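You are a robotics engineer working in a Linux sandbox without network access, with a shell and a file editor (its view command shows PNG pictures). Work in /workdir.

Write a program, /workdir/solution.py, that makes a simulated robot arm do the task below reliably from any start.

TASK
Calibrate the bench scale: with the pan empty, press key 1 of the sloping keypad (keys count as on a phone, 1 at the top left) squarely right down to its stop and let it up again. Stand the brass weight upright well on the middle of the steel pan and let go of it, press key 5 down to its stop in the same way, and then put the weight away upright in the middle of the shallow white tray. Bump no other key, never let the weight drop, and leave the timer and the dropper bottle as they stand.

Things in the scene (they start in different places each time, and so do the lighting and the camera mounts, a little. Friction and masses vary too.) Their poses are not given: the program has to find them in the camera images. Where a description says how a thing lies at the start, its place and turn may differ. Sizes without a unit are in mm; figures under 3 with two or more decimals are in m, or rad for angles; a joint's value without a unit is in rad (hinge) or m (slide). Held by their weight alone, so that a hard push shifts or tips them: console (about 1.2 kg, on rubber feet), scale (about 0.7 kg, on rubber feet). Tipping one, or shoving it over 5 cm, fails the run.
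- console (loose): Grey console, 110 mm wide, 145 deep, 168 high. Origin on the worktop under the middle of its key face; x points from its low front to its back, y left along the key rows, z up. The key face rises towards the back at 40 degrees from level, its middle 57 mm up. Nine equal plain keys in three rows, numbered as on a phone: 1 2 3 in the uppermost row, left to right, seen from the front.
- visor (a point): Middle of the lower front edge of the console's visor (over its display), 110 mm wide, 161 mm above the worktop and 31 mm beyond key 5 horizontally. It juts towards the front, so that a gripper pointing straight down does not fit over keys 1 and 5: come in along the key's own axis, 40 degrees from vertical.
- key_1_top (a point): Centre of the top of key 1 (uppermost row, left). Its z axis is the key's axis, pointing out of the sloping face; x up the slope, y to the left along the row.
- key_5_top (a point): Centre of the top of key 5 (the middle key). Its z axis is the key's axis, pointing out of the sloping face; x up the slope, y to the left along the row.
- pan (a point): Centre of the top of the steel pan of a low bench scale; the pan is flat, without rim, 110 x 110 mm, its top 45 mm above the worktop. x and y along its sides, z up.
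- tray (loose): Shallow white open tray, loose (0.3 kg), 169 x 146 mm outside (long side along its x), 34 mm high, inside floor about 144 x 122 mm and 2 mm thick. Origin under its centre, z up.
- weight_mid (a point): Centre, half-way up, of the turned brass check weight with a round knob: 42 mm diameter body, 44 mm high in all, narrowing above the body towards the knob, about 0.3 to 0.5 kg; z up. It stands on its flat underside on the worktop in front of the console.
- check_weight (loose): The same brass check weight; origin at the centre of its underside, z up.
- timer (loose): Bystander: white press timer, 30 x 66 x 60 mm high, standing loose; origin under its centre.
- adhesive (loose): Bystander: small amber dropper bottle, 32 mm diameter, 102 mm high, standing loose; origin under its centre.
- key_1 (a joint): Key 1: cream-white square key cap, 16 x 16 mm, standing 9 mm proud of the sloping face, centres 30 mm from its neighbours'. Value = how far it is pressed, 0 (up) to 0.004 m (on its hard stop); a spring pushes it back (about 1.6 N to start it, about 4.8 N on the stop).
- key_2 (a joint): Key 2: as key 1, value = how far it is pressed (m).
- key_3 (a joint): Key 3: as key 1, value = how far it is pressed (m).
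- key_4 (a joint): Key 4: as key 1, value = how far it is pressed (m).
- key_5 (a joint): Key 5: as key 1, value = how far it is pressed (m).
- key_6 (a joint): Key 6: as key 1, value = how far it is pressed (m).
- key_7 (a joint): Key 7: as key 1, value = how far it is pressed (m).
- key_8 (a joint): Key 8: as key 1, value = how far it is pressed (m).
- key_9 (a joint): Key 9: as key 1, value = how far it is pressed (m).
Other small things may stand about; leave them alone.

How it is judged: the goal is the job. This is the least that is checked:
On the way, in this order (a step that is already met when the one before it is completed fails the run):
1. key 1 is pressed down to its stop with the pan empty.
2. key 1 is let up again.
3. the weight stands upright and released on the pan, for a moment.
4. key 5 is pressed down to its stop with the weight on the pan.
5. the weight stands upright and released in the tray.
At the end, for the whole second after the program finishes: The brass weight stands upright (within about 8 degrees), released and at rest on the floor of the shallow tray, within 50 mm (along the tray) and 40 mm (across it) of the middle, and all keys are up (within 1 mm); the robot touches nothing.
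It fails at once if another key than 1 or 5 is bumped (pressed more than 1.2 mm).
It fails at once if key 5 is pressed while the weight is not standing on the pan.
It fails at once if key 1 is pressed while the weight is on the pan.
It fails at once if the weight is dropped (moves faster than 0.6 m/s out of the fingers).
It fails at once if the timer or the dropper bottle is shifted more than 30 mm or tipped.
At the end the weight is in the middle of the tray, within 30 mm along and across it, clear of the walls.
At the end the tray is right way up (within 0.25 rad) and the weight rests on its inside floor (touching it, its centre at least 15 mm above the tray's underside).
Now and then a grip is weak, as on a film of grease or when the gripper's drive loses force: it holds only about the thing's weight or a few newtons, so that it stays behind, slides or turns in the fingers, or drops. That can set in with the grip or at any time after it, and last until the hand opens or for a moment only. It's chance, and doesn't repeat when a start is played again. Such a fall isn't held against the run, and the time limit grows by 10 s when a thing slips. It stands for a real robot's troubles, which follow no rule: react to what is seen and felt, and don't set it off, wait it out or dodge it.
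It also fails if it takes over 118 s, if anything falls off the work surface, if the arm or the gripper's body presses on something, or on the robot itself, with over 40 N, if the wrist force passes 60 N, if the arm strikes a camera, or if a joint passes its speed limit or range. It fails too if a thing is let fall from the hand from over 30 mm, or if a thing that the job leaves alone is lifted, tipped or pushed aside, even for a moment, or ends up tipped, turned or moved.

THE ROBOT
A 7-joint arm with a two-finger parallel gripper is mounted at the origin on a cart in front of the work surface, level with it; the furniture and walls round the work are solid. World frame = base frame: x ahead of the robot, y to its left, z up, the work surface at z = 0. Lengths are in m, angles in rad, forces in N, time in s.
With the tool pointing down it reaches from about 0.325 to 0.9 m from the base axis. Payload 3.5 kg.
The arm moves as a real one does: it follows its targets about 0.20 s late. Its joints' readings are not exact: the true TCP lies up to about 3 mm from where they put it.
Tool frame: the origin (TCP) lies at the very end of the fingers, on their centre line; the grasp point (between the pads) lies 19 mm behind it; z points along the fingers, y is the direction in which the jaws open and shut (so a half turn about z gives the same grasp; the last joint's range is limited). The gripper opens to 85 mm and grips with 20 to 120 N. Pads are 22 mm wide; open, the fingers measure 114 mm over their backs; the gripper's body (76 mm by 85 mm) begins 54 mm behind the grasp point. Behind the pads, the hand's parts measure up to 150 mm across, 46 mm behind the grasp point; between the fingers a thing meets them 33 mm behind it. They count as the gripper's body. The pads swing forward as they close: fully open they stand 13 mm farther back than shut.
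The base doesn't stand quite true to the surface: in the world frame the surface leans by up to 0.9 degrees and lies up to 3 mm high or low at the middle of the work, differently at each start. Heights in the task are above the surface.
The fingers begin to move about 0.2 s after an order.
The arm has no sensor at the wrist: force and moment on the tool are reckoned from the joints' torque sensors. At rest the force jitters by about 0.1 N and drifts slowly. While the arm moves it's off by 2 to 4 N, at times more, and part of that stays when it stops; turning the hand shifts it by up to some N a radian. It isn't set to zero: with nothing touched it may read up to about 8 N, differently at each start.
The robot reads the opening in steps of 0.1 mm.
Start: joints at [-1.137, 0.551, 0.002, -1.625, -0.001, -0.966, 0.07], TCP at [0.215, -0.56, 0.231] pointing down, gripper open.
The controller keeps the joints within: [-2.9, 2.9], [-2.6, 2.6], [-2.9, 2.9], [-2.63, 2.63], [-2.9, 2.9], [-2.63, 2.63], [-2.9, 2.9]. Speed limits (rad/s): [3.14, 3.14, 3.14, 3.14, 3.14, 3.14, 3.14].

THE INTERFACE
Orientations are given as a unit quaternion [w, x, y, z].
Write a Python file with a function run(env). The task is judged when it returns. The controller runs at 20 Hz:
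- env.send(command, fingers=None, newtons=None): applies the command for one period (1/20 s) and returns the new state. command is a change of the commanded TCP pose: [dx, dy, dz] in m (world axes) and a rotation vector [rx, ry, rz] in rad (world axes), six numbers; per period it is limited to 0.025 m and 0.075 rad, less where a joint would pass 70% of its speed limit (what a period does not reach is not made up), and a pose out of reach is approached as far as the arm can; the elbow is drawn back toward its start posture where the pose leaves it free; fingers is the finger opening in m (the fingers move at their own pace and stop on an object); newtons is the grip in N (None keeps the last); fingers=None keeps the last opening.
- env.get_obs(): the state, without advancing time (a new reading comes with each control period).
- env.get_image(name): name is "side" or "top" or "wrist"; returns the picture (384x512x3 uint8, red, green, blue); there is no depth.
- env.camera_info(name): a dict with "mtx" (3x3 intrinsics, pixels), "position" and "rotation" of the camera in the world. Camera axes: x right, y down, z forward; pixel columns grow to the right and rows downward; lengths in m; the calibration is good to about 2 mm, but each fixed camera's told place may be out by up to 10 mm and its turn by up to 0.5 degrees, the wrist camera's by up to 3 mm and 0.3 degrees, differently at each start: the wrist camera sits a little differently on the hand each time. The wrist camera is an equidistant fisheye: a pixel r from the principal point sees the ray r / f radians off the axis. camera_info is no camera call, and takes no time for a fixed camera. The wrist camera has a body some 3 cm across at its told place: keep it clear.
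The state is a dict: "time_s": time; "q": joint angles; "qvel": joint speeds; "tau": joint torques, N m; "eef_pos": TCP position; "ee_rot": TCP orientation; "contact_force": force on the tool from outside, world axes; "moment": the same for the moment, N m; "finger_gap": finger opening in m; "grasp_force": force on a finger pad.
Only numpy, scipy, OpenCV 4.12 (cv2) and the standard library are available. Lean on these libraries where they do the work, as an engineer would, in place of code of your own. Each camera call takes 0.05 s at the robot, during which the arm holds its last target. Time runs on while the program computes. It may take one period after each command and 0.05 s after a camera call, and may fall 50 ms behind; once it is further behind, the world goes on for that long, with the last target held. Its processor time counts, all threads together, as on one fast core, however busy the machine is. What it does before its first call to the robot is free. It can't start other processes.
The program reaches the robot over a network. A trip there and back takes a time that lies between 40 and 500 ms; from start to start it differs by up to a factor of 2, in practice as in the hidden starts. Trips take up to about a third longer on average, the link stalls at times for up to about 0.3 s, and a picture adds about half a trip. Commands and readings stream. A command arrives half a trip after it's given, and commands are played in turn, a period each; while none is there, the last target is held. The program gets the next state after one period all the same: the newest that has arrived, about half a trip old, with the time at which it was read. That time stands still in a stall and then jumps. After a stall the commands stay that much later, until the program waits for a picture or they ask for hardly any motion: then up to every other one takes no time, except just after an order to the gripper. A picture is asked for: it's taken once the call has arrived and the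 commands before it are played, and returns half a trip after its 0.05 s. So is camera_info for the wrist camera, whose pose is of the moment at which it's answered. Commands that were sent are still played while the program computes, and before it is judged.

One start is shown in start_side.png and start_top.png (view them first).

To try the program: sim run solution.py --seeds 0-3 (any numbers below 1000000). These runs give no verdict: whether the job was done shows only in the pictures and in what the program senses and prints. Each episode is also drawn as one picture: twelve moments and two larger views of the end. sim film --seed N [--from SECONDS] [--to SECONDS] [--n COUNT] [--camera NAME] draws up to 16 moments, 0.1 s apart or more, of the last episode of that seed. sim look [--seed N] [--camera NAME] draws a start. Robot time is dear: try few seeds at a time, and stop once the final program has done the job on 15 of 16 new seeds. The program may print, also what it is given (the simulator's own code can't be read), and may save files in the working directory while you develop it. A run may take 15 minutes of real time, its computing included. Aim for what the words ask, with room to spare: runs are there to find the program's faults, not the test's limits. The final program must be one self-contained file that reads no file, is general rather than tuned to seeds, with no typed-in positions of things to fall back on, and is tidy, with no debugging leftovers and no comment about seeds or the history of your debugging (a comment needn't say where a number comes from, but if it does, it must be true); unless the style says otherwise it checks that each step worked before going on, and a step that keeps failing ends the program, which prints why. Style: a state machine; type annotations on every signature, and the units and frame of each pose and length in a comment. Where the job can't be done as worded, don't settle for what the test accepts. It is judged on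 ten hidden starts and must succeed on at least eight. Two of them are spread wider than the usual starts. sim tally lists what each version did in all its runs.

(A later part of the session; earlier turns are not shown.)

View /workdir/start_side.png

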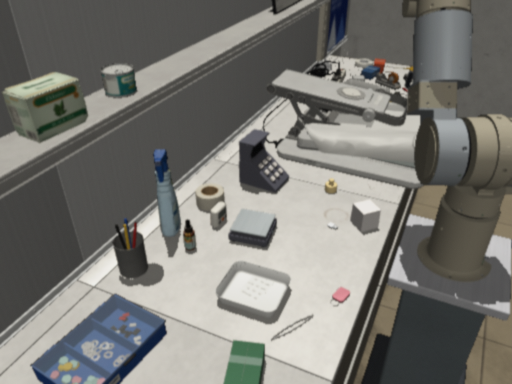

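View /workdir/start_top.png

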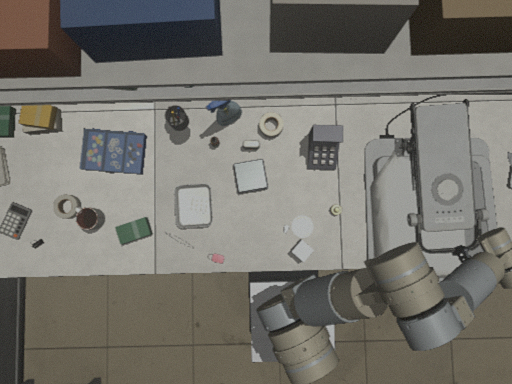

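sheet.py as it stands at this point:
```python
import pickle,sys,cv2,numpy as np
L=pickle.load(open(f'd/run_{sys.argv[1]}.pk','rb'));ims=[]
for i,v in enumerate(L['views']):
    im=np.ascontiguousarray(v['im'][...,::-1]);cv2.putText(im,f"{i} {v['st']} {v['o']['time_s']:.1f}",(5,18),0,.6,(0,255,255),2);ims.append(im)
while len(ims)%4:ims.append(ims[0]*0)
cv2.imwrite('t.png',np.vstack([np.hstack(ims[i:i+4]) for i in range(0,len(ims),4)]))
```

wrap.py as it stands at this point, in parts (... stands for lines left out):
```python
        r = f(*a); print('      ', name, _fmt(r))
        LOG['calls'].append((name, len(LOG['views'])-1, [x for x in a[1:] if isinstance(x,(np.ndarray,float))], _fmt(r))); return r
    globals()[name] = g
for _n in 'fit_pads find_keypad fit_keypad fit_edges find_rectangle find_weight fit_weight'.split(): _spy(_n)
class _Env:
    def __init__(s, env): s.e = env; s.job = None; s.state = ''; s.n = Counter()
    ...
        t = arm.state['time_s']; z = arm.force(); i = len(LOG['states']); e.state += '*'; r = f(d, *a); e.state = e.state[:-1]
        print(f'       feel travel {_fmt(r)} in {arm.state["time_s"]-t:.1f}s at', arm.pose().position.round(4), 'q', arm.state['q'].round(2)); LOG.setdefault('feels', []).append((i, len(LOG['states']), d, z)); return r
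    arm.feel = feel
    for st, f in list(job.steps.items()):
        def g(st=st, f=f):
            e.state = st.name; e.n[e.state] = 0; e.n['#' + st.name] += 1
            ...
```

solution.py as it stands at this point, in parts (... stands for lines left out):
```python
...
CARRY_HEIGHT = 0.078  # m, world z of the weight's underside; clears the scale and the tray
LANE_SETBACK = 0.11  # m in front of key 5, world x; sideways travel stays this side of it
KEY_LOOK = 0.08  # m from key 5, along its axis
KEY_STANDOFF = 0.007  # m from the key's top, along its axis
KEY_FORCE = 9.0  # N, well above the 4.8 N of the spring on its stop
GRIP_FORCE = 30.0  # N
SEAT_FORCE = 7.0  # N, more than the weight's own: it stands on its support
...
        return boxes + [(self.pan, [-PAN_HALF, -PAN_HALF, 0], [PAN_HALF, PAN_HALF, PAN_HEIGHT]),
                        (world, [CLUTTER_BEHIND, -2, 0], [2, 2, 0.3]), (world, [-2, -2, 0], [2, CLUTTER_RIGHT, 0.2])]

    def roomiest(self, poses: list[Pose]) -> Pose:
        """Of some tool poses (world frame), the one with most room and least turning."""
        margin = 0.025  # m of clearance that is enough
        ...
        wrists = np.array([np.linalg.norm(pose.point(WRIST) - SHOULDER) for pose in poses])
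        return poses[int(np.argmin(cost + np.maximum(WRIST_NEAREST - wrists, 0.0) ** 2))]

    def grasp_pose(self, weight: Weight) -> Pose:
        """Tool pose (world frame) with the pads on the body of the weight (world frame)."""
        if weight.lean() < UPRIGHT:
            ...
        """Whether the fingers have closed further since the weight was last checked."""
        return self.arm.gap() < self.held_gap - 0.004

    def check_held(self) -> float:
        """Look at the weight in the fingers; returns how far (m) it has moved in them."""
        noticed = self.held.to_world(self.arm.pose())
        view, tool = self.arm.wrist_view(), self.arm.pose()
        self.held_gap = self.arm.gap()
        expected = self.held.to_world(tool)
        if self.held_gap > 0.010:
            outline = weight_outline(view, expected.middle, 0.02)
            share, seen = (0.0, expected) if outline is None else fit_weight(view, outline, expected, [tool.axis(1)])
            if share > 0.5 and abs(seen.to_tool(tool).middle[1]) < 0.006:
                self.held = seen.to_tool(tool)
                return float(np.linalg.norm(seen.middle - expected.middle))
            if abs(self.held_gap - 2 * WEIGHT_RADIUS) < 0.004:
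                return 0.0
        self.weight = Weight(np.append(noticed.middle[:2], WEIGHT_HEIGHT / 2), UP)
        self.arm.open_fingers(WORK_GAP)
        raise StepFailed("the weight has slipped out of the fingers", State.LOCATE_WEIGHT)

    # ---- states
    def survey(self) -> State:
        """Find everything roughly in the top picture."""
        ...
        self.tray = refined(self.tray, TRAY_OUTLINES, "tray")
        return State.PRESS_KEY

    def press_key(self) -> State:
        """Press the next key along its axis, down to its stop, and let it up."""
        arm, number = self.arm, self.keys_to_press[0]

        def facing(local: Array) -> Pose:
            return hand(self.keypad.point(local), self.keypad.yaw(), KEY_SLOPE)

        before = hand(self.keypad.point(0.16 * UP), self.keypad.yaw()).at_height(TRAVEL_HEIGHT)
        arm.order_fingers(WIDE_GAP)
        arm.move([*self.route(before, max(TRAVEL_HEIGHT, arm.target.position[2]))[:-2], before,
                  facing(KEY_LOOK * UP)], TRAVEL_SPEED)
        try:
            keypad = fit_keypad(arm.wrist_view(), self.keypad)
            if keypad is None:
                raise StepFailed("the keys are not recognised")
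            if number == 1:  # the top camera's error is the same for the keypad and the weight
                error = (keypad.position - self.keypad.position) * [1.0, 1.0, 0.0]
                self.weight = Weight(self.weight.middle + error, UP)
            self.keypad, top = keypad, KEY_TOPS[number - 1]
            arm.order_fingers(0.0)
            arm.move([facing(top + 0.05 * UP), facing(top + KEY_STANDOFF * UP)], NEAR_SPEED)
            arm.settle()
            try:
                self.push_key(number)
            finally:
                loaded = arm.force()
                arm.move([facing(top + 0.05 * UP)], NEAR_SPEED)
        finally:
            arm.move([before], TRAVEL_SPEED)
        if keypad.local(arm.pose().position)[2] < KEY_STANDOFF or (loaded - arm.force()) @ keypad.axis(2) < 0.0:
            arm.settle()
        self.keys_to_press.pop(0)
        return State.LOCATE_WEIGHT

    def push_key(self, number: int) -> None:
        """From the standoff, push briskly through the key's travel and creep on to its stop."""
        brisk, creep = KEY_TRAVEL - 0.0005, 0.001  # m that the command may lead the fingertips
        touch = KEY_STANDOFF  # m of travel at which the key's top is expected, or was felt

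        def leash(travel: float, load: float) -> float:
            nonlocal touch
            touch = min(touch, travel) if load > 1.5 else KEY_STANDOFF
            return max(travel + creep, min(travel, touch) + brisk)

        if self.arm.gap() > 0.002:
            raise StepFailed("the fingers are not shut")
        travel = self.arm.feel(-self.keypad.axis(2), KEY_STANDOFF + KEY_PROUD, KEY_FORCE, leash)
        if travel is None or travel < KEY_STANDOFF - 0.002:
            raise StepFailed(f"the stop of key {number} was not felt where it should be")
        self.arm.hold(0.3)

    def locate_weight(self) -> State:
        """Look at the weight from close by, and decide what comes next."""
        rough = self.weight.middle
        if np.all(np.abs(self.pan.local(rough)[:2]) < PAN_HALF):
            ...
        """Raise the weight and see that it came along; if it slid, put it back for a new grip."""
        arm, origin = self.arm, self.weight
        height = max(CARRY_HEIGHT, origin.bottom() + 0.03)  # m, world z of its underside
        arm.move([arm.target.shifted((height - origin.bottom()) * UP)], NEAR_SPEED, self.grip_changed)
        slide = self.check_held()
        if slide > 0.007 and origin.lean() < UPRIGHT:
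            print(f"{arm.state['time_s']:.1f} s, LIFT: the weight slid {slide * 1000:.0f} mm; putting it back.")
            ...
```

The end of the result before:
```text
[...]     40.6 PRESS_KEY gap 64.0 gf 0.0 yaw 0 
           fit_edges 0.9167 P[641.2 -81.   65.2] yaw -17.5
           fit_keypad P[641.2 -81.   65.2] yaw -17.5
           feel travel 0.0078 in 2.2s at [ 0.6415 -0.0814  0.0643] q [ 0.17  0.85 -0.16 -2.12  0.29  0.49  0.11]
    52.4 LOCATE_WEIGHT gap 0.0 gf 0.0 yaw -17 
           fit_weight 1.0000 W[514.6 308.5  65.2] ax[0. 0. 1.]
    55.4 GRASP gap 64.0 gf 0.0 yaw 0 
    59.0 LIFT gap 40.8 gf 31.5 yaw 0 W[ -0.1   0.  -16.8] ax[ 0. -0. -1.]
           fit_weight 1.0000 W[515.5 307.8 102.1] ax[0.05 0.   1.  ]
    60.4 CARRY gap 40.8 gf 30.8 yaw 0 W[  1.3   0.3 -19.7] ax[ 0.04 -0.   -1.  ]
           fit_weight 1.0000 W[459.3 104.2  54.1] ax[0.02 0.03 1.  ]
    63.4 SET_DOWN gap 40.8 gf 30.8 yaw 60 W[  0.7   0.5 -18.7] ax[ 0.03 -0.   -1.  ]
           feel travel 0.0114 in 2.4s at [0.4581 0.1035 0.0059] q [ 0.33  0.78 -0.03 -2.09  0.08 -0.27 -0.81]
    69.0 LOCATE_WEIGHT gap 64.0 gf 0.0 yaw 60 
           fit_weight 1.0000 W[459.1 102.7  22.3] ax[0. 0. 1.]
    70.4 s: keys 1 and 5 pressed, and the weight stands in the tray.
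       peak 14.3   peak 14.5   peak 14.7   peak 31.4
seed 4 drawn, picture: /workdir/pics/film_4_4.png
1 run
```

```bash
cd /workdir; python3 sheet.py 380849; cat > fp.py <<'E'
import pickle,sys,numpy as np
L=pickle.load(open(f'd/run_{sys.argv[1]}.pk','rb'))
for k in map(int,sys.argv[2:]):
  i,j,d,z=L['feels'][k];p0=L['states'][i][1]['eef_pos']
  print(' | '.join('%.1f %.1f %.1fN'%((s[2]-p0)@d*1e3,(s[1]['eef_pos']-p0)@d*1e3,(z-s[1]['contact_force'])@d) for s in L['states'][i:j+24:2]),'\n')
E
python3 fp.py 380849 0 1 2 3
```

View /workdir/t.png

View /workdir/pics/film_4_4.png

```text
0.8 0.0 0.0N | 1.6 0.1 0.1N | 2.4 0.2 -0.1N | 3.2 0.3 -0.0N | 4.0 0.6 0.0N | 4.8 1.3 -0.0N | 5.6 2.0 0.2N | 6.4 2.8 0.6N | 7.1 3.5 0.6N | 7.8 4.4 2.0N | 8.6 5.1 2.2N | 8.6 5.9 2.6N | 8.6 6.6 3.4N | 8.6 7.2 3.7N | 9.1 8.0 4.1N | 9.5 8.3 4.4N | 9.7 8.3 4.5N | 9.8 8.5 7.9N | 9.9 8.6 13.2N | 9.9 8.8 12.2N | 9.9 9.0 13.1N | 9.9 9.1 13.4N | 9.4 9.2 13.5N | 6.7 9.2 13.8N | 0.4 9.2 14.3N | -8.1 9.2 14.1N | -17.1 8.9 3.7N | -26.1 5.8 -0.3N | -34.3 -1.5 -2.3N | -39.9 -10.1 -2.2N | -42.3 -19.1 -1.4N 

0.5 0.0 -0.1N | 1.3 0.0 -0.2N | 2.1 0.0 -0.2N | 2.3 0.0 -0.2N | 2.3 0.1 -0.2N | 2.4 0.2 -0.3N | 2.9 1.1 -0.4N | 3.7 1.7 -0.3N | 4.3 2.2 -0.2N | 4.5 2.3 -0.1N | 4.5 2.3 -0.2N | 4.8 2.8 -0.3N | 5.4 3.4 -0.4N | 6.1 4.1 -0.4N | 6.5 4.4 -0.3N | 6.7 4.5 -0.3N | 6.8 4.7 -0.2N | 7.2 5.2 -0.3N | 7.6 5.9 -0.5N | 8.3 6.4 -0.7N | 8.7 6.6 -0.4N | 8.9 6.7 -0.5N | 9.1 7.1 -0.5N | 9.6 7.5 -0.3N | 10.1 8.1 -0.6N | 10.6 8.5 -0.5N | 10.9 8.9 -0.5N | 11.3 9.2 -0.7N | 11.7 9.6 -1.0N | 12.1 10.2 -1.0N | 12.5 10.2 -0.9N | 12.5 10.2 -0.9N | 12.9 10.8 6.7N | 10.8 10.8 9.5N | 10.8 10.8 12.7N | 10.8 10.9 14.5N | 10.8 10.8 12.7N | 10.8 10.9 3.3N | 10.8 11.5 2.3N | 10.7 11.1 2.8N | 9.3 11.3 2.8N | 4.8 11.1 2.9N | -2.8 11.0 2.9N | -11.7 10.6 2.9N | -20.7 7.7 1.5N 

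0.3 0.0 0.0N | 1.1 -0.1 0.3N | 1.9 -0.2 0.3N | 2.7 -0.2 0.3N | 3.3 0.0 0.2N | 3.6 0.4 -0.1N | 4.0 1.0 0.3N | 4.8 1.9 -0.1N | 5.6 2.8 -0.3N | 6.4 3.2 -0.2N | 6.8 3.7 0.1N | 7.4 4.2 1.7N | 7.6 5.0 2.1N | 7.6 5.8 3.0N | 7.6 6.4 3.2N | 7.6 6.8 3.7N | 7.9 7.2 4.0N | 8.2 7.3 4.1N | 8.3 7.4 4.3N | 8.4 7.5 4.4N | 8.5 7.8 5.6N | 8.7 7.8 8.8N | 8.7 7.9 9.9N | 8.7 7.9 11.3N | 8.7 7.9 13.8N | 8.6 7.9 14.7N | 7.3 8.1 12.3N | 2.8 8.2 12.8N | -4.9 8.2 13.0N | -13.8 8.1 10.1N | -22.8 6.0 1.8N | -31.5 1.0 -2.7N | -38.4 -7.0 -2.1N | -42.1 -15.8 -2.3N 

0.7 0.0 -0.1N | 1.5 0.1 -0.3N | 2.3 0.2 0.0N | 2.7 0.3 0.3N | 2.9 0.9 -0.0N | 3.7 1.6 0.1N | 4.5 2.3 -0.5N | 5.0 2.7 -0.2N | 5.4 3.1 -0.2N | 5.9 3.9 -0.5N | 6.7 4.5 -0.3N | 7.3 5.0 0.2N | 7.7 5.5 0.3N | 8.3 6.0 0.3N | 8.9 6.8 -0.0N | 9.4 7.2 -0.2N | 10.0 7.8 -0.2N | 10.5 8.3 0.1N | 11.1 9.0 0.1N | 11.6 9.5 0.2N | 12.3 10.1 0.3N | 12.9 10.7 0.2N | 13.4 11.2 0.7N | 13.8 11.3 11.8N | 11.3 11.4 19.5N | 11.3 11.5 28.2N | 11.3 11.5 29.8N | 11.3 11.4 20.6N | 11.3 11.8 3.4N | 11.3 11.3 3.9N | 10.8 11.5 2.9N | 8.1 11.2 3.0N | 1.8 11.2 3.1N | -6.7 11.1 3.1N | -15.7 10.2 2.9N | -24.7 7.1 3.0N
```

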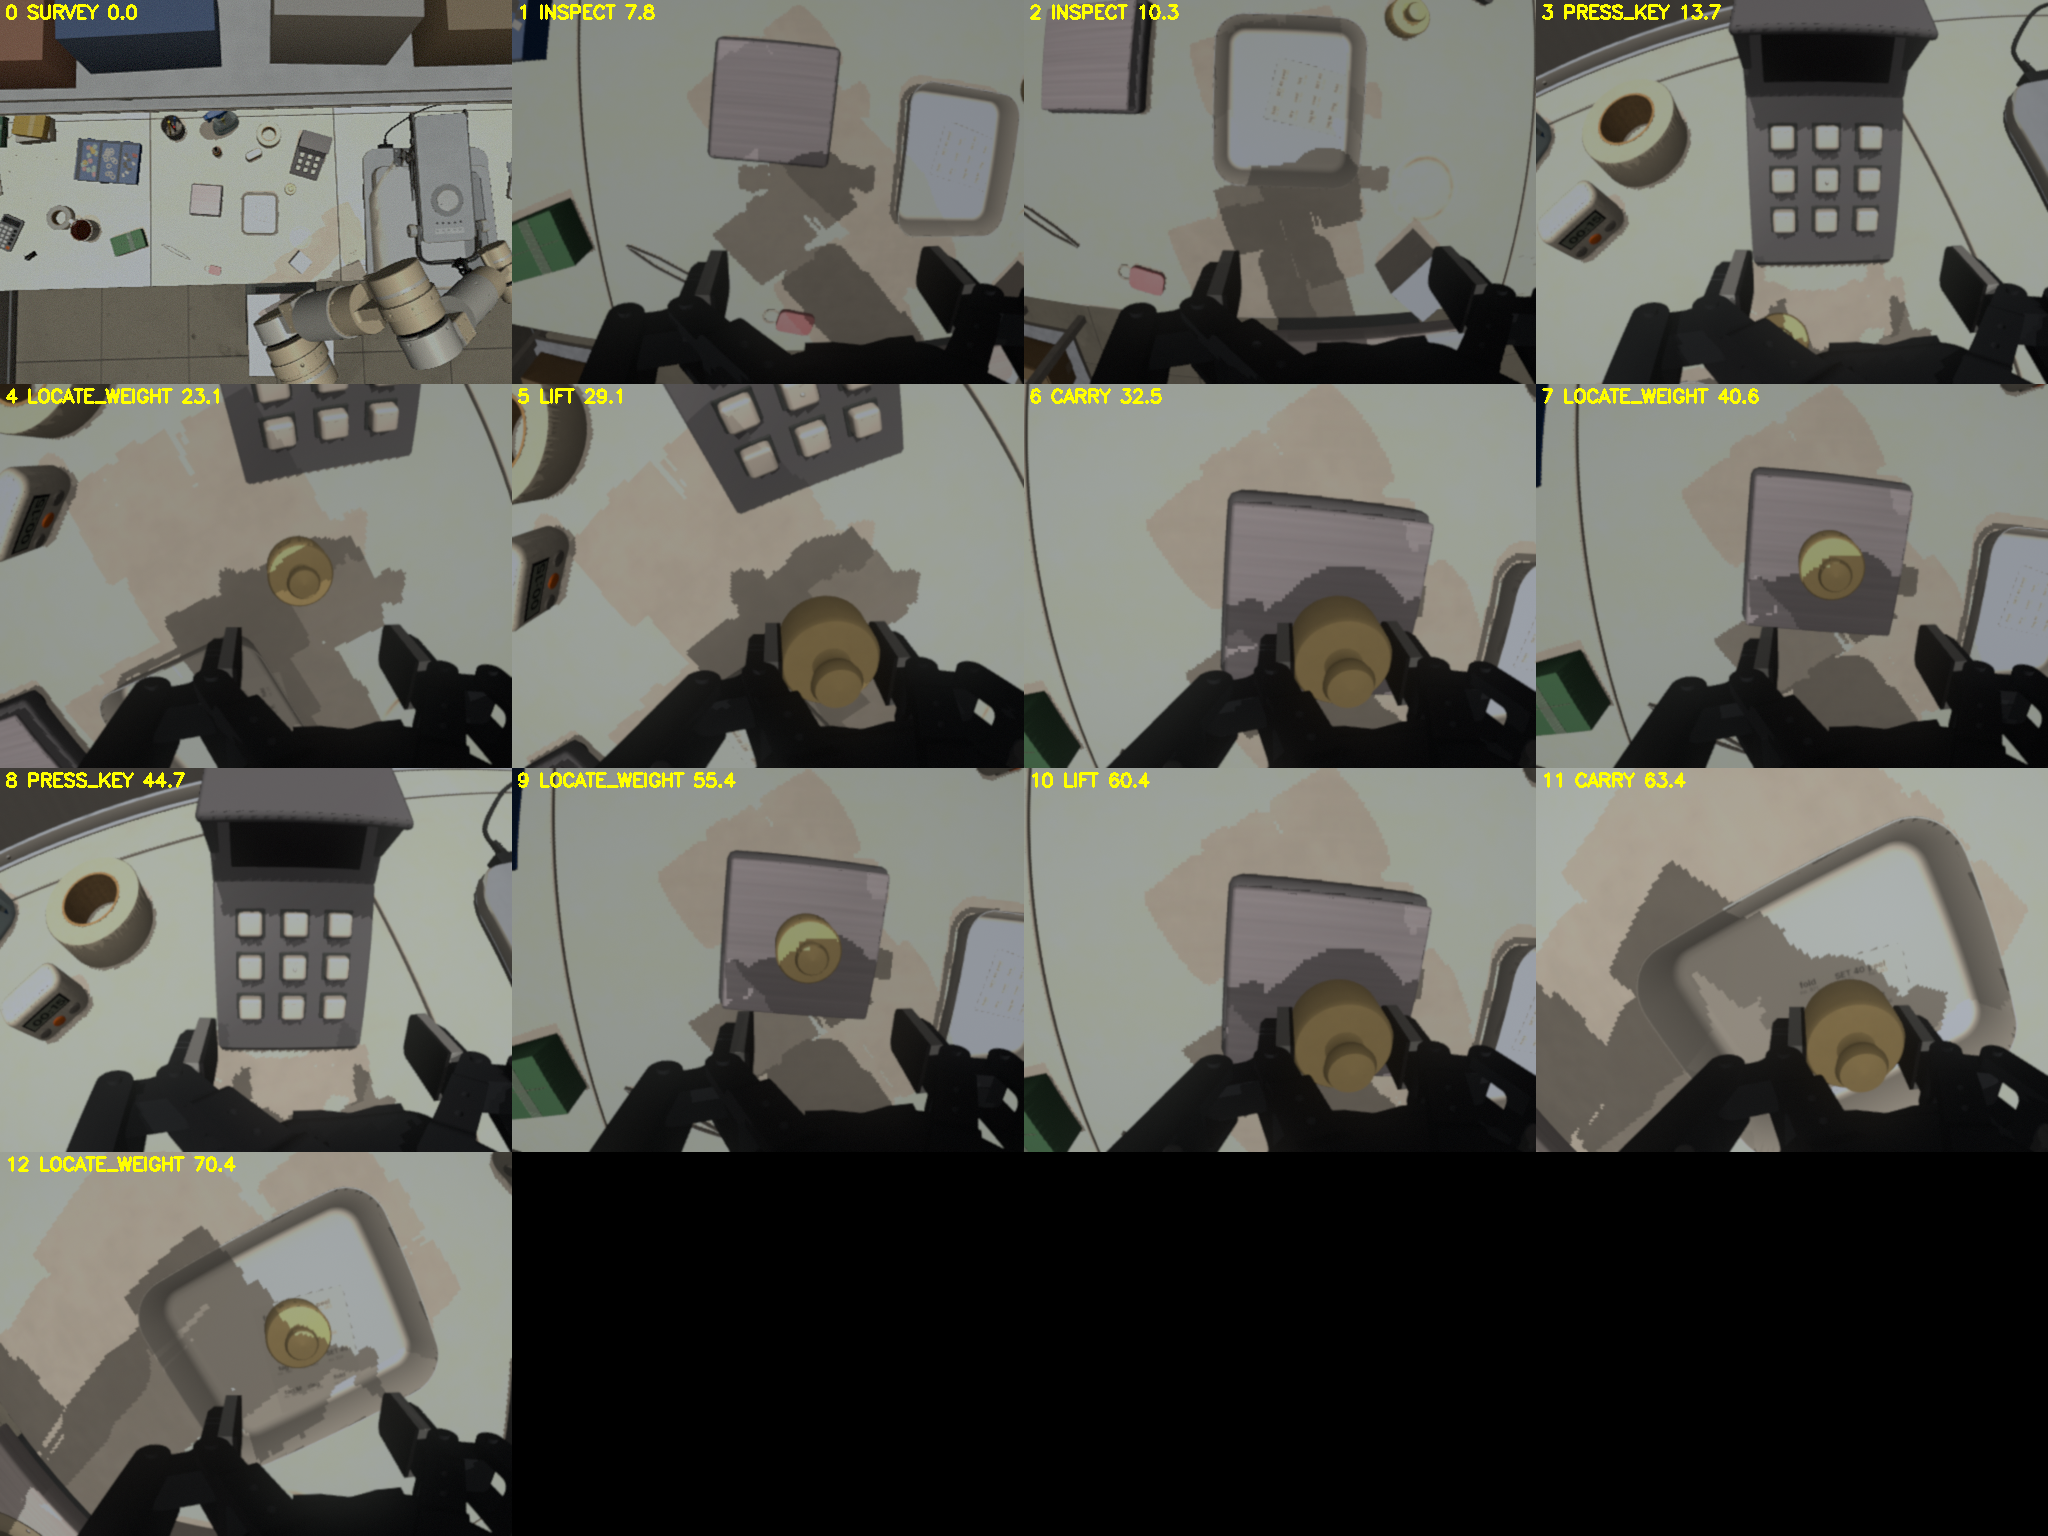

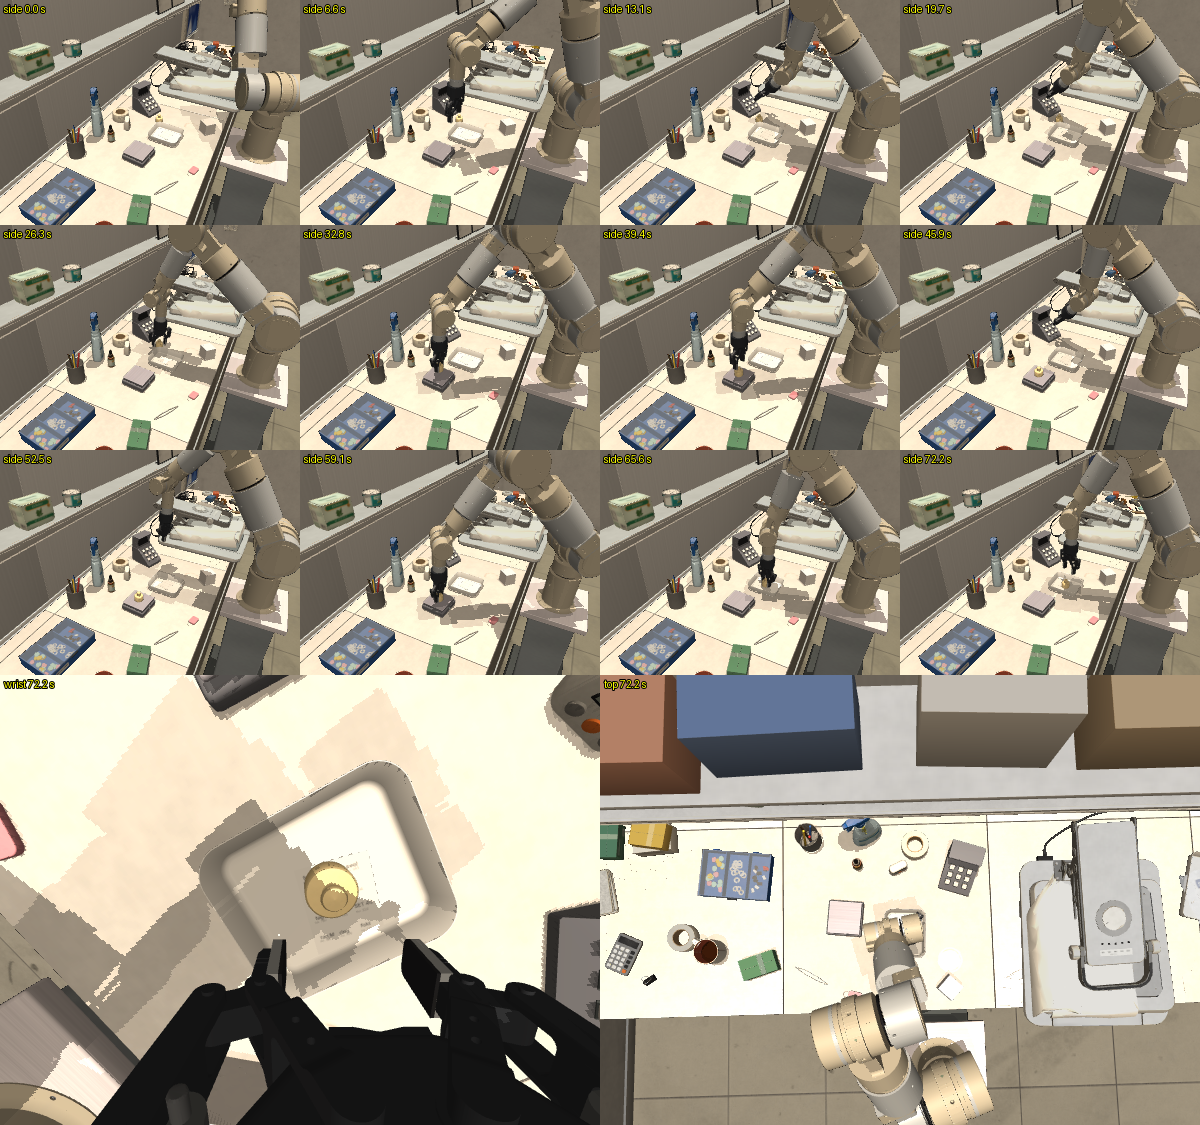

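```bash
cd /workdir; python3 - <<'E'
s=open('solution.py').read()
def rep(a,b):
    global s
    assert s.count(a)==1,a
    s=s.replace(a,b)
a=s.index('    def press_key');b=s.index('    def locate_weight')
s=s[:a]+'''    def press_key(self) -> State:
        """Look at the keys, come in along the next one's axis, press it and withdraw."""
        arm, number = self.arm, self.keys_to_press[0]

        def facing(local: Array) -> Pose:
            return hand(self.keypad.point(local), self.keypad.yaw(), KEY_SLOPE)

        before = hand(self.keypad.point(2 * KEY_LOOK * UP), self.keypad.yaw()).at_height(TRAVEL_HEIGHT)
        arm.order_fingers(WIDE_GAP)
        arm.move([*self.route(before, max(TRAVEL_HEIGHT, arm.target.position[2]))[:-2], before,
                  facing(KEY_LOOK * UP)], TRAVEL_SPEED)
        try:
            keypad = fit_keypad(arm.wrist_view(), self.keypad)
            if keypad is None:
                raise StepFailed("the keys are not recognised")
            if number == 1:  # the top camera's error is the same for the keypad and the weight
                error = (keypad.position - self.keypad.position) * [1.0, 1.0, 0.0]
                self.weight = Weight(self.weight.middle + error, UP)
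            self.keypad, top = keypad, KEY_TOPS[number - 1]
            arm.order_fingers(0.0)
            arm.move([facing(top + 0.05 * UP), facing(top + KEY_STANDOFF * UP)], NEAR_SPEED)
            self.push_key(number)
        finally:
            arm.move([arm.target.shifted(0.04 * self.keypad.axis(2)), before], CARRY_SPEED)
        self.keys_to_press.pop(0)
        return State.LOCATE_WEIGHT

    def push_key(self, number: int) -> None:
        """From the standoff: briskly through the key's travel, creep on to its stop, and back."""
        arm, inward = self.arm, -self.keypad.axis(2)
        brisk, creep = KEY_TRAVEL - 0.0005, 0.001  # m that the command may lead the fingertips
        expected = KEY_STANDOFF - KEY_NEARER  # m of travel to the key's top
        touch = expected  # m of travel, the same until the key is felt sooner

        def leash(travel: float, load: float) -> float:
            nonlocal touch
            touch = min(touch, travel) if load > 1.5 else expected
            return max(travel + creep, min(travel, touch) + brisk)

        arm.settle()
        if arm.gap() > 0.002:
            raise StepFailed("the fingers are not shut")
        standoff, zero = arm.target, arm.force()
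        travel = arm.feel(inward, expected + KEY_PROUD + 0.002, KEY_FORCE, leash)
        arm.hold(0.3)
        arm.move([standoff], NEAR_SPEED)
        arm.settle()
        if travel is None or travel < expected - 0.001:
            raise StepFailed(f"the stop of key {number} was not felt where it should be")
        if (zero - arm.force()) @ inward > KEY_FORCE / 2:
            raise StepFailed(f"key {number} is still loaded")

'''+s[b:]
rep("KEY_STANDOFF = 0.007  # m from the key's top, along its axis\n","KEY_STANDOFF = 0.010  # m from the key's top, along its axis\nKEY_NEARER = 0.003  # m; the fingertips meet a key about this much sooner than the picture suggests\n")
a=s.index('    def check_held');b=s.index('    # ---- states')
s=s[:a]+'''    def check_held(self) -> float:
        """Look at the weight in the fingers; returns how far (m) it has moved in them."""
        noticed, before = self.held.to_world(self.arm.pose()), self.held
        view, tool = self.arm.wrist_view(), self.arm.pose()
        self.held_gap = self.arm.gap()
        if self.held_gap < 0.008:
            self.weight = Weight(np.append(noticed.middle[:2], WEIGHT_HEIGHT / 2), UP)
            raise StepFailed("the weight has slipped out of the fingers", State.LOCATE_WEIGHT)
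        if self.held_gap < 1.5 * WEIGHT_RADIUS:  # only the knob is that narrow
            self.held = Weight(np.array([0.0, 0.0, WEIGHT_HEIGHT / 4]), -UP)
        expected = self.held.to_world(tool)
        outline = weight_outline(view, expected.middle, 0.02)
        if outline is not None:
            share, seen = fit_weight(view, outline, expected, [tool.axis(1)])
            if share > 0.6 and abs(seen.to_tool(tool).middle[1]) < 0.006:
                self.held = seen.to_tool(tool)
        return float(np.linalg.norm(self.held.middle - before.middle))

'''+s[b:]
rep('''        arm.move([arm.target.shifted((height - origin.bottom()) * UP)], NEAR_SPEED, self.grip_changed)
''','''        rise = height - self.held.to_world(arm.target).bottom()
        arm.move([arm.target.shifted(rise * UP)], NEAR_SPEED, self.grip_changed)
''')
rep('''        arm.settle()
        if arm.feel(-UP, 2.5 * standoff, SEAT_FORCE, lambda travel, _: travel + 0.0022) is None:''','''        arm.settle()
        if self.grip_changed():
            self.check_held()
            raise StepFailed("the weight slid, but is still in the fingers")
        if arm.feel(-UP, 2.5 * standoff, SEAT_FORCE, lambda travel, _: travel + 0.0018) is None:''')
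a=s.index('    def roomiest');b=s.index('    def grasp_pose')
s=s[:a]+'''    def clearances(self, poses: list[Pose]) -> Array:
        """Room (m) between the hand at each pose (rows; world frame) and each obstacle (columns)."""
        points = np.array([pose.point(HAND_POINTS) for pose in poses])
        columns = []
        for frame, low, high in self.obstacles():
            beyond = np.maximum(low - frame.local(points), frame.local(points) - high)
            distance = np.linalg.norm(np.maximum(beyond, 0.0), axis=-1) + np.minimum(beyond.max(axis=-1), 0.0)
            columns.append(distance.min(axis=1))
        return np.column_stack(columns)

    def roomiest(self, poses: list[Pose]) -> Pose:
        """Of some tool poses (world frame), the one with most room and least turning."""
        margin = 0.025  # m of clearance that is enough
        wrists = np.array([np.linalg.norm(pose.point(WRIST) - SHOULDER) for pose in poses])
        cost = (np.sum(np.maximum(margin - self.clearances(poses), 0.0) ** 2, axis=1)
                + np.maximum(WRIST_NEAREST - wrists, 0.0) ** 2
                + 2e-5 * np.array([pose.yaw() for pose in poses]) ** 2)
        return poses[int(np.argmin(cost))]

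'''+s[b:]
open('solution.py','w').write(s)
w=open('wrap.py').read()
w=w.replace("    for st, f in list(job.steps","""    def roomiest(p, f=job.roomiest):
        r = f(p); print('       room', (job.clearances([r])[0]*1e3).round().clip(-99,99).astype(int), 'yaw %.0f tilt %.0f' % (math.degrees(r.yaw()), math.degrees(math.asin(r.axis(0)[2])))); return r
    job.roomiest = roomiest
    for st, f in list(job.steps""").replace("fit_edges find_rect","fit_edges find_rect")
open('wrap.py','w').write(w)
E
cat solution.py wrap.py > dev.py; sim run dev.py --seeds 11,23,53,31
```

```text
seed 11: ran (89.03 s, 0.42 s of it while the program computed)
  peaks (forces smoothed over 0.04 s; joint_speed as a share of its limit): {'wrist_N': 18.5, 'joint_speed': 0.38}
  printed:
    tag 328190
    0.0 SURVEY gap 85.4 gf 0.0 yaw -69 
           find_keypad P[571.8 -83.4  63.9] yaw -22.0
           find_rectangle P[500.2 422.9   0. ] yaw -2.0
           find_rectangle P[522.3 207.1   0. ] yaw -4.0
           find_weight [ 0.511 -0.218  0.022]
    3.5 INSPECT gap 85.4 gf 0.0 yaw 0 
           fit_edges 1.0000 P[468.7 185.3 221.1] yaw 0.0
           fit_pads [-0.0039  0.0018  0.    ]
           find_rectangle P[544.1 212.    0. ] yaw -7.0
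           find_rectangle P[518.6 427.3   0. ] yaw -5.0
    10.2 PRESS_KEY gap 85.4 gf 0.0 yaw 0 
           fit_edges 0.9815 P[586.6 -82.   63.4] yaw -19.2
           fit_keypad P[586.6 -82.   63.4] yaw -19.2
           feel travel 0.0126 in 4.0s at [ 0.6196 -0.0619  0.0807] q [ 0.28  0.84 -0.23 -2.15  0.33  0.47  0.17]
    25.2 LOCATE_WEIGHT gap 0.0 gf 0.0 yaw -22 
           room [56 42 38 99 99 99 99 99 99 28] yaw 90 tilt 0
           fit_weight 1.0000 W[ 530.3 -219.1   18.3] ax[0. 0. 1.]
    29.3 GRASP gap 64.0 gf 0.0 yaw 90 
           room [58 42 37 99 99 99 99 99 99 26] yaw 90 tilt 0
    33.3 LIFT gap 40.6 gf 32.4 yaw 90 W[  0.2   0.  -16.7] ax[-0.  0. -1.]
           fit_weight 0.9833 W[ 530.3 -218.3  101. ] ax[0.   0.02 1.  ]
    35.5 CARRY gap 40.6 gf 31.5 yaw 90 W[  0.9   0.4 -17.9] ax[ 0.02  0.   -1.  ]
           room [99 99 99 99 99 99 98  9 83 99] yaw 0 tilt 0
           fit_weight 0.9833 W[543.7 212.   97.6] ax[ 0.04 -0.    1.  ]
    40.2 SET_DOWN gap 40.6 gf 31.6 yaw 0 W[  0.9   0.3 -18. ] ax[ 0.04  0.   -1.  ]
           feel travel 0.0159 in 5.9s at [0.5435 0.2122 0.0449] q [ 0.47  0.8  -0.04 -1.77  0.06 -0.57  0.39]
    49.7 LOCATE_WEIGHT gap 64.0 gf 0.0 yaw 0 
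           room [99 99 99 99 99 99 98 10 82 99] yaw 0 tilt 0
           fit_weight 1.0000 W[544.9 211.2  60.5] ax[0. 0. 1.]
    51.2 PRESS_KEY gap 64.0 gf 0.0 yaw 0 
           fit_edges 1.0000 P[586.3 -82.   63.5] yaw -19.2
           fit_keypad P[586.3 -82.   63.5] yaw -19.2
           feel travel 0.0132 in 3.7s at [ 0.588  -0.0828  0.0611] q [ 0.19  0.85 -0.16 -2.25  0.3   0.61  0.16]
    65.6 LOCATE_WEIGHT gap 0.0 gf 0.0 yaw -19 
           room [99 99 99 99 99 99 99 10 81 99] yaw 0 tilt 0
           fit_weight 1.0000 W[544.8 211.6  60.9] ax[0. 0. 1.]
    68.3 GRASP gap 64.0 gf 0.0 yaw 0 
           room [99 99 99 95 99 99 94  4 81 99] yaw 0 tilt 0
    72.2 LIFT gap 40.6 gf 31.5 yaw 0 W[ -0.    0.  -16.8] ax[-0. -0. -1.]
           fit_weight 0.9833 W[544.8 211.  101.7] ax[0.02 0.   1.  ]
    73.7 CARRY gap 40.6 gf 30.8 yaw 0 W[  0.3   0.3 -18.8] ax[ 0.02 -0.   -1.  ]
           room [99 99 99 22 26 21 26 99 99 99] yaw 60 tilt 0
           fit_weight 0.9833 W[518.4 427.3  54.6] ax[0. 0. 1.]
    77.6 SET_DOWN gap 40.6 gf 30.8 yaw 60 W[  0.1   0.3 -18.7] ax[ 0. -0. -1.]
           feel travel 0.0171 in 4.7s at [ 0.5185  0.4274 -0.0003] q [ 0.72  0.94  0.05 -1.55 -0.06 -0.65 -0.24]
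    85.7 LOCATE_WEIGHT gap 64.0 gf 0.0 yaw 60 
           room [99 99 99 21 26 22 26 99 99 99] yaw 60 tilt 0
           fit_weight 1.0000 W[519.8 427.4  16.1] ax[0. 0. 1.]
    87.2 s: keys 1 and 5 pressed, and the weight stands in the tray.
       peak 17.6   peak 16.6   peak 19.4   peak 16.8
seed 23: ran (84.72 s, 0.38 s of it while the program computed)
  peaks (forces smoothed over 0.04 s; joint_speed as a share of its limit): {'wrist_N': 25.47, 'joint_speed': 0.37}
  printed:
    tag 336661
    0.0 SURVEY gap 85.4 gf 0.0 yaw -69 
           find_keypad P[623.4 -73.7  63.9] yaw -18.0
           find_rectangle P[457.6  54.9   0. ] yaw -10.0
           find_rectangle P[565.9 357.4   0. ] yaw -4.0
           find_weight [ 0.37  -0.215  0.022]
    3.5 INSPECT gap 85.4 gf 0.0 yaw 0 
           fit_edges 1.0000 P[514.3 336.3 224.2] yaw 0.0
           fit_pads [-0.0037  0.0017  0.    ]
           find_rectangle P[568.  363.3   0. ] yaw -5.5
           find_rectangle P[465.9  63.2   0. ] yaw -5.5
    10.9 PRESS_KEY gap 85.4 gf 0.0 yaw 0 
           fit_edges 1.0000 P[622.8 -65.2  72.9] yaw -16.5
           fit_keypad P[622.8 -65.2  72.9] yaw -16.5
           feel travel 0.0159 in 4.1s at [ 0.6568 -0.0442  0.0878] q [ 0.3   0.83 -0.24 -2.06  0.33  0.39  0.13]
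    24.4 LOCATE_WEIGHT gap 0.0 gf 0.0 yaw -18 
           room [99 99 99 99 99 99 99 99 99 26] yaw 70 tilt 0
           fit_weight 1.0000 W[ 373.8 -209.7   27.8] ax[0. 0. 1.]
    27.9 GRASP gap 64.0 gf 0.0 yaw 70 
           room [99 99 99 99 99 99 99 99 99 23] yaw 70 tilt 0
    31.7 LIFT gap 40.4 gf 31.6 yaw 70 W[  0.1  -0.  -16.7] ax[-0.  0. -1.]
           fit_weight 0.9500 W[ 373.6 -209.1  100.4] ax[0.01 0.02 1.  ]
    33.6 CARRY gap 40.4 gf 30.9 yaw 70 W[  0.7  -0.2 -17.4] ax[ 0.02  0.   -1.  ]
           room [99 99 99 99 99 99 99 10 59 99] yaw 0 tilt 0
           fit_weight 0.9833 W[567.7 363.2  97. ] ax[ 0.04 -0.    1.  ]
    39.0 SET_DOWN gap 40.4 gf 30.9 yaw 0 W[  0.5  -0.1 -16.8] ax[ 0.04  0.   -1.  ]
           feel travel 0.0087 in 3.9s at [0.5678 0.3631 0.0533] q [ 0.62  0.88  0.01 -1.52 -0.01 -0.74  0.64]
    46.9 LOCATE_WEIGHT gap 64.0 gf 0.0 yaw 0 
           room [99 99 99 99 99 99 99 10 58 99] yaw 0 tilt 0
           fit_weight 1.0000 W[567.4 362.5  63.8] ax[0. 0. 1.]
    48.5 PRESS_KEY gap 64.0 gf 0.0 yaw 0 
           fit_edges 1.0000 P[622.5 -65.2  72.6] yaw -16.5
           fit_keypad P[622.5 -65.2  72.6] yaw -16.5
           feel travel 0.0155 in 5.1s at [ 0.626  -0.0663  0.0683] q [ 0.2   0.84 -0.16 -2.16  0.3   0.52  0.11]
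    64.2 LOCATE_WEIGHT gap 0.0 gf 0.0 yaw -17 
           room [99 99 99 99 99 99 99 10 59 99] yaw 0 tilt 0
           fit_weight 1.0000 W[568.2 363.6  67.4] ax[0. 0. 1.]
    67.4 GRASP gap 64.0 gf 0.0 yaw 0 
           room [99 99 99 99 99 99 99 10 58 99] yaw 0 tilt 0
    71.1 LIFT gap 40.6 gf 31.3 yaw 0 W[ -0.2   0.  -16.8] ax[ 0. -0. -1.]
           fit_weight 0.9667 W[568.4 363.6 102.2] ax[0.03 0.   1.  ]
    72.6 CARRY gap 40.6 gf 30.7 yaw 0 W[  0.5  -0.2 -19.7] ax[ 0.03 -0.   -1.  ]
           room [59 97 99 21 27 22 26 99 99 99] yaw 60 tilt 0
           fit_weight 0.8667 W[466.4  64.3  56.1] ax[0.01 0.02 1.  ]
    76.5 SET_DOWN gap 40.6 gf 30.7 yaw 60 W[  1.2  -0.6 -21. ] ax[ 0.02 -0.   -1.  ]
           feel travel 0.0060 in 1.7s at [0.4659 0.0628 0.0088] q [ 0.24  0.77 -0.02 -2.1   0.05 -0.28 -0.88]
    81.5 LOCATE_WEIGHT gap 64.0 gf 0.0 yaw 60 
           room [60 98 99 21 26 21 28 99 99 99] yaw 60 tilt 0
           fit_weight 1.0000 W[466.3  62.   26.5] ax[0. 0. 1.]
    83.0 s: keys 1 and 5 pressed, and the weight stands in the tray.
       peak 20.8   peak 14.9   peak 17.0   peak 27.1
seed 53: ran (85.67 s, 0.4 s of it while the program computed)
  peaks (forces smoothed over 0.04 s; joint_speed as a share of its limit): {'wrist_N': 21.49, 'joint_speed': 0.46}
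  printed:
    tag 360857
    0.0 SURVEY gap 85.4 gf 0.0 yaw -69 
           find_keypad P[579.  -69.6  63.9] yaw 6.0
           find_rectangle P[520.1 419.7   0. ] yaw -6.0
           find_rectangle P[435.8 257.3   0. ] yaw 4.0
           find_weight [ 0.403 -0.248  0.022]
    3.6 INSPECT gap 85.4 gf 0.0 yaw 0 
           fit_edges 1.0000 P[385.4 236.5 220. ] yaw 0.0
           fit_pads [-0.0001  0.0005  0.    ]
           find_rectangle P[442.7 271.2   0. ] yaw 2.5
           find_rectangle P[526.4 430.9   0. ] yaw -9.0
    10.2 PRESS_KEY gap 85.4 gf 0.0 yaw 0 
           fit_edges 0.9444 P[580.2 -60.2  67.8] yaw 7.0
           fit_keypad P[580.2 -60.2  67.8] yaw 7.0
           feel travel 0.0134 in 3.4s at [ 0.601  -0.0276  0.0846] q [-0.2   0.68  0.23 -2.37  0.03  0.58 -0.23]
    25.0 LOCATE_WEIGHT gap 0.0 gf 0.0 yaw 6 
           room [99 99 99 99 99 99 99 99 99  6] yaw 90 tilt 0
           fit_weight 1.0000 W[ 405.7 -240.4   23.2] ax[0. 0. 1.]
    28.4 GRASP gap 64.0 gf 0.0 yaw 90 
           room [99 99 99 99 99 99 99 99 99  5] yaw 90 tilt 0
    32.4 LIFT gap 40.4 gf 32.2 yaw 90 W[  0.2   0.  -16.8] ax[-0.  0. -1.]
           fit_weight 1.0000 W[ 405.8 -239.8  101.1] ax[0.   0.04 1.  ]
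    34.5 CARRY gap 40.4 gf 31.2 yaw 90 W[  0.8   0.6 -18.3] ax[ 0.04  0.   -1.  ]
           room [99 99 99 99 99 62 60  9 99 99] yaw 0 tilt 0
           fit_weight 0.9667 W[442.9 270.9  98.1] ax[ 0.04 -0.    1.  ]
    39.2 SET_DOWN gap 40.4 gf 31.2 yaw 0 W[  0.9   0.5 -18.6] ax[ 0.04  0.   -1.  ]
           feel travel 0.0111 in 3.8s at [0.4422 0.2715 0.0492] q [ 0.71  0.75 -0.11 -1.92  0.16 -0.48  0.48]
    46.5 LOCATE_WEIGHT gap 64.0 gf 0.0 yaw -0 
           room [99 99 99 99 99 62 60 10 99 99] yaw 0 tilt 0
           fit_weight 1.0000 W[443.3 271.6  65.5] ax[0. 0. 1.]
    48.2 PRESS_KEY gap 64.0 gf 0.0 yaw 0 
           fit_edges 0.9352 P[580.1 -60.2  67.8] yaw 6.8
           fit_keypad P[580.1 -60.2  67.8] yaw 6.8
           feel travel 0.0129 in 3.1s at [ 0.5815 -0.0602  0.0657] q [-0.33  0.72  0.29 -2.42 -0.    0.65 -0.29]
    62.0 LOCATE_WEIGHT gap 0.0 gf 0.0 yaw 7 
           room [99 99 99 99 99 62 60 10 99 99] yaw 0 tilt 0
           fit_weight 1.0000 W[443.3 271.5  65.8] ax[0. 0. 1.]
    65.0 GRASP gap 64.0 gf 0.0 yaw 0 
           room [99 99 99 99 99 61 60  9 99 99] yaw 0 tilt 0
    69.1 LIFT gap 40.4 gf 31.5 yaw 0 W[  0.    0.  -16.8] ax[-0.  0. -1.]
           fit_weight 0.9833 W[443.4 270.6 101.6] ax[0.03 0.   1.  ]
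    70.7 CARRY gap 40.4 gf 30.9 yaw 0 W[  0.3   0.6 -18.5] ax[ 0.03  0.   -1.  ]
           room [99 99 99 23 22 22 23 68 99 99] yaw 50 tilt -0
           fit_weight 1.0000 W[526.3 430.9  54.7] ax[0.02 0.03 1.  ]
    74.1 SET_DOWN gap 40.4 gf 30.9 yaw 50 W[  0.2   0.6 -18.4] ax[ 0.04  0.   -1.  ]
           feel travel 0.0133 in 4.5s at [0.5261 0.4312 0.0044] q [ 0.72  0.95  0.05 -1.52 -0.07 -0.68 -0.07]
    82.3 LOCATE_WEIGHT gap 64.0 gf 0.0 yaw 50 
           room [99 99 99 22 23 23 23 68 99 99] yaw 50 tilt -0
           fit_weight 1.0000 W[527.1 431.2  20.1] ax[0. 0. 1.]
    83.8 s: keys 1 and 5 pressed, and the weight stands in the tray.
       peak 21.2   peak 19.8   peak 21.4   peak 16.5
seed 31: ran (84.35 s, 0.62 s of it while the program computed)
  peaks (forces smoothed over 0.04 s; joint_speed as a share of its limit): {'wrist_N': 20.97, 'joint_speed': 0.39}
  printed:
    tag 308620
    0.0 SURVEY gap 85.4 gf 0.0 yaw -69 
           find_keypad P[ 650.9 -128.3   63.9] yaw -6.0
           find_rectangle P[620.5 233.9   0. ] yaw 6.0
           find_rectangle P[524.4 408.5   0. ] yaw -4.0
           find_weight [ 0.49  -0.077  0.022]
    3.6 INSPECT gap 85.4 gf 0.0 yaw 0 
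           fit_edges 1.0000 P[474.8 385.6 222.5] yaw 0.0
           fit_pads [-0.0008  0.0033  0.    ]
           find_rectangle P[516.5 404.7   0. ] yaw -5.5
           find_rectangle P[609.4 225.2   0. ] yaw 6.0
    10.9 PRESS_KEY gap 85.4 gf 0.0 yaw 0 
           fit_edges 0.9352 P[ 637.  -131.7   67.7] yaw -6.9
           fit_keypad P[ 637.  -131.7   67.7] yaw -6.9
           feel travel 0.0126 in 3.0s at [ 0.665  -0.1048  0.0853] q [-0.14  0.74  0.08 -2.14  0.16  0.44 -0.15]
    24.4 LOCATE_WEIGHT gap 0.0 gf 0.0 yaw -6 
           room [70 67 99 99 99 99 99 99 99 99] yaw 0 tilt 0
           fit_weight 0.6500 W[489.7 -84.2  19.9] ax[0. 0. 1.]
           fit_weight 0.3833 W[494.8 -83.8  18.3] ax[ 0.98  0.01 -0.18]
           fit_weight 0.4167 W[492.3 -80.4   5. ] ax[0.69 0.69 0.21]
           fit_weight 0.2333 W[486.9 -76.7  15.7] ax[-0.25  0.95  0.2 ]
           fit_weight 0.4500 W[480.4 -89.5  -5.6] ax[-0.69 -0.36 -0.63]
           fit_weight 0.4000 W[488.7 -91.3   9.7] ax[ 0.1  -0.94 -0.33]
           fit_weight 0.4167 W[492.4 -92.3   5.6] ax[ 0.66 -0.5   0.56]
    26.6 GRASP gap 64.0 gf 0.0 yaw 0 
           room [56 53 92 99 99 99 99 99 99 99] yaw 0 tilt 0
    30.7 LIFT gap 40.4 gf 31.5 yaw 0 W[ -0.3   0.  -16.8] ax[ 0.  0. -1.]
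           fit_weight 0.8667 W[489.3 -84.5  99.9] ax[ 0.01 -0.    1.  ]
    32.9 CARRY gap 40.4 gf 30.9 yaw 0 W[ -0.2   0.3 -16.9] ax[ 0.01  0.   -1.  ]
           room [99 99 99 99 76 77 99 10 99 99] yaw 0 tilt 0
           fit_weight 0.8833 W[516.5 404.5  97.1] ax[0.01 0.   1.  ]
    37.4 SET_DOWN gap 40.4 gf 30.9 yaw 0 W[ -0.2   0.3 -16.7] ax[ 0.01  0.   -1.  ]
           feel travel 0.0094 in 4.1s at [0.5171 0.4051 0.0517] q [ 0.72  0.86  0.02 -1.58 -0.02 -0.71  0.75]
    45.2 LOCATE_WEIGHT gap 64.0 gf 0.0 yaw 0 
           room [99 99 99 99 76 76 99 10 99 99] yaw 0 tilt 0
           fit_weight 1.0000 W[517.7 405.2  67.9] ax[0. 0. 1.]
    46.5 PRESS_KEY gap 64.0 gf 0.0 yaw 0 
           fit_edges 0.9444 P[ 637.  -131.7   68.1] yaw -6.8
           fit_keypad P[ 637.  -131.7   68.1] yaw -6.8
           feel travel 0.0136 in 3.6s at [ 0.6392 -0.132   0.0656] q [-0.25  0.76  0.14 -2.21  0.1   0.53 -0.18]
    60.9 LOCATE_WEIGHT gap 0.0 gf 0.0 yaw -7 
           room [99 99 99 99 76 77 99 10 99 99] yaw 0 tilt 0
           fit_weight 1.0000 W[517.7 405.1  68.3] ax[0. 0. 1.]
    64.5 GRASP gap 64.0 gf 0.0 yaw 0 
           room [99 99 99 99 77 77 99 11 99 99] yaw 0 tilt 0
    68.4 LIFT gap 40.4 gf 31.5 yaw 0 W[ -0.1   0.  -16.8] ax[ 0. -0. -1.]
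           fit_weight 0.8667 W[517.4 404.8 100. ] ax[0.01 0.   1.  ]
    70.1 CARRY gap 40.4 gf 30.9 yaw 0 W[ -0.2   0.3 -16.9] ax[ 0.01 -0.   -1.  ]
           room [99 99 99 21 27 22 27 96 35 99] yaw -60 tilt 0
           fit_weight 0.8833 W[609.5 225.2  54.6] ax[-0.01  0.01  1.  ]
    73.7 SET_DOWN gap 40.4 gf 30.9 yaw -60 W[ -0.2   0.3 -17.2] ax[-0.01 -0.   -1.  ]
           feel travel 0.0092 in 3.7s at [0.6101 0.225  0.0087] q [ 0.42  0.92  0.   -1.6  -0.   -0.63  1.47]
    80.9 LOCATE_WEIGHT gap 64.0 gf 0.0 yaw -60 
           room [99 99 99 21 27 22 27 96 35 99] yaw -60 tilt 0
           fit_weight 1.0000 W[610.2 225.3  23.2] ax[0. 0. 1.]
    82.5 s: keys 1 and 5 pressed, and the weight stands in the tray.
       peak 21.7   peak 13.6   peak 20.9   peak 15.8
seed 11 drawn, picture: /workdir/pics/film_8_11.png
seed 23 drawn, picture: /workdir/pics/film_8_23.png
seed 31 drawn, picture: /workdir/pics/film_8_31.png
seed 53 drawn, picture: /workdir/pics/film_8_53.png
4 run
```

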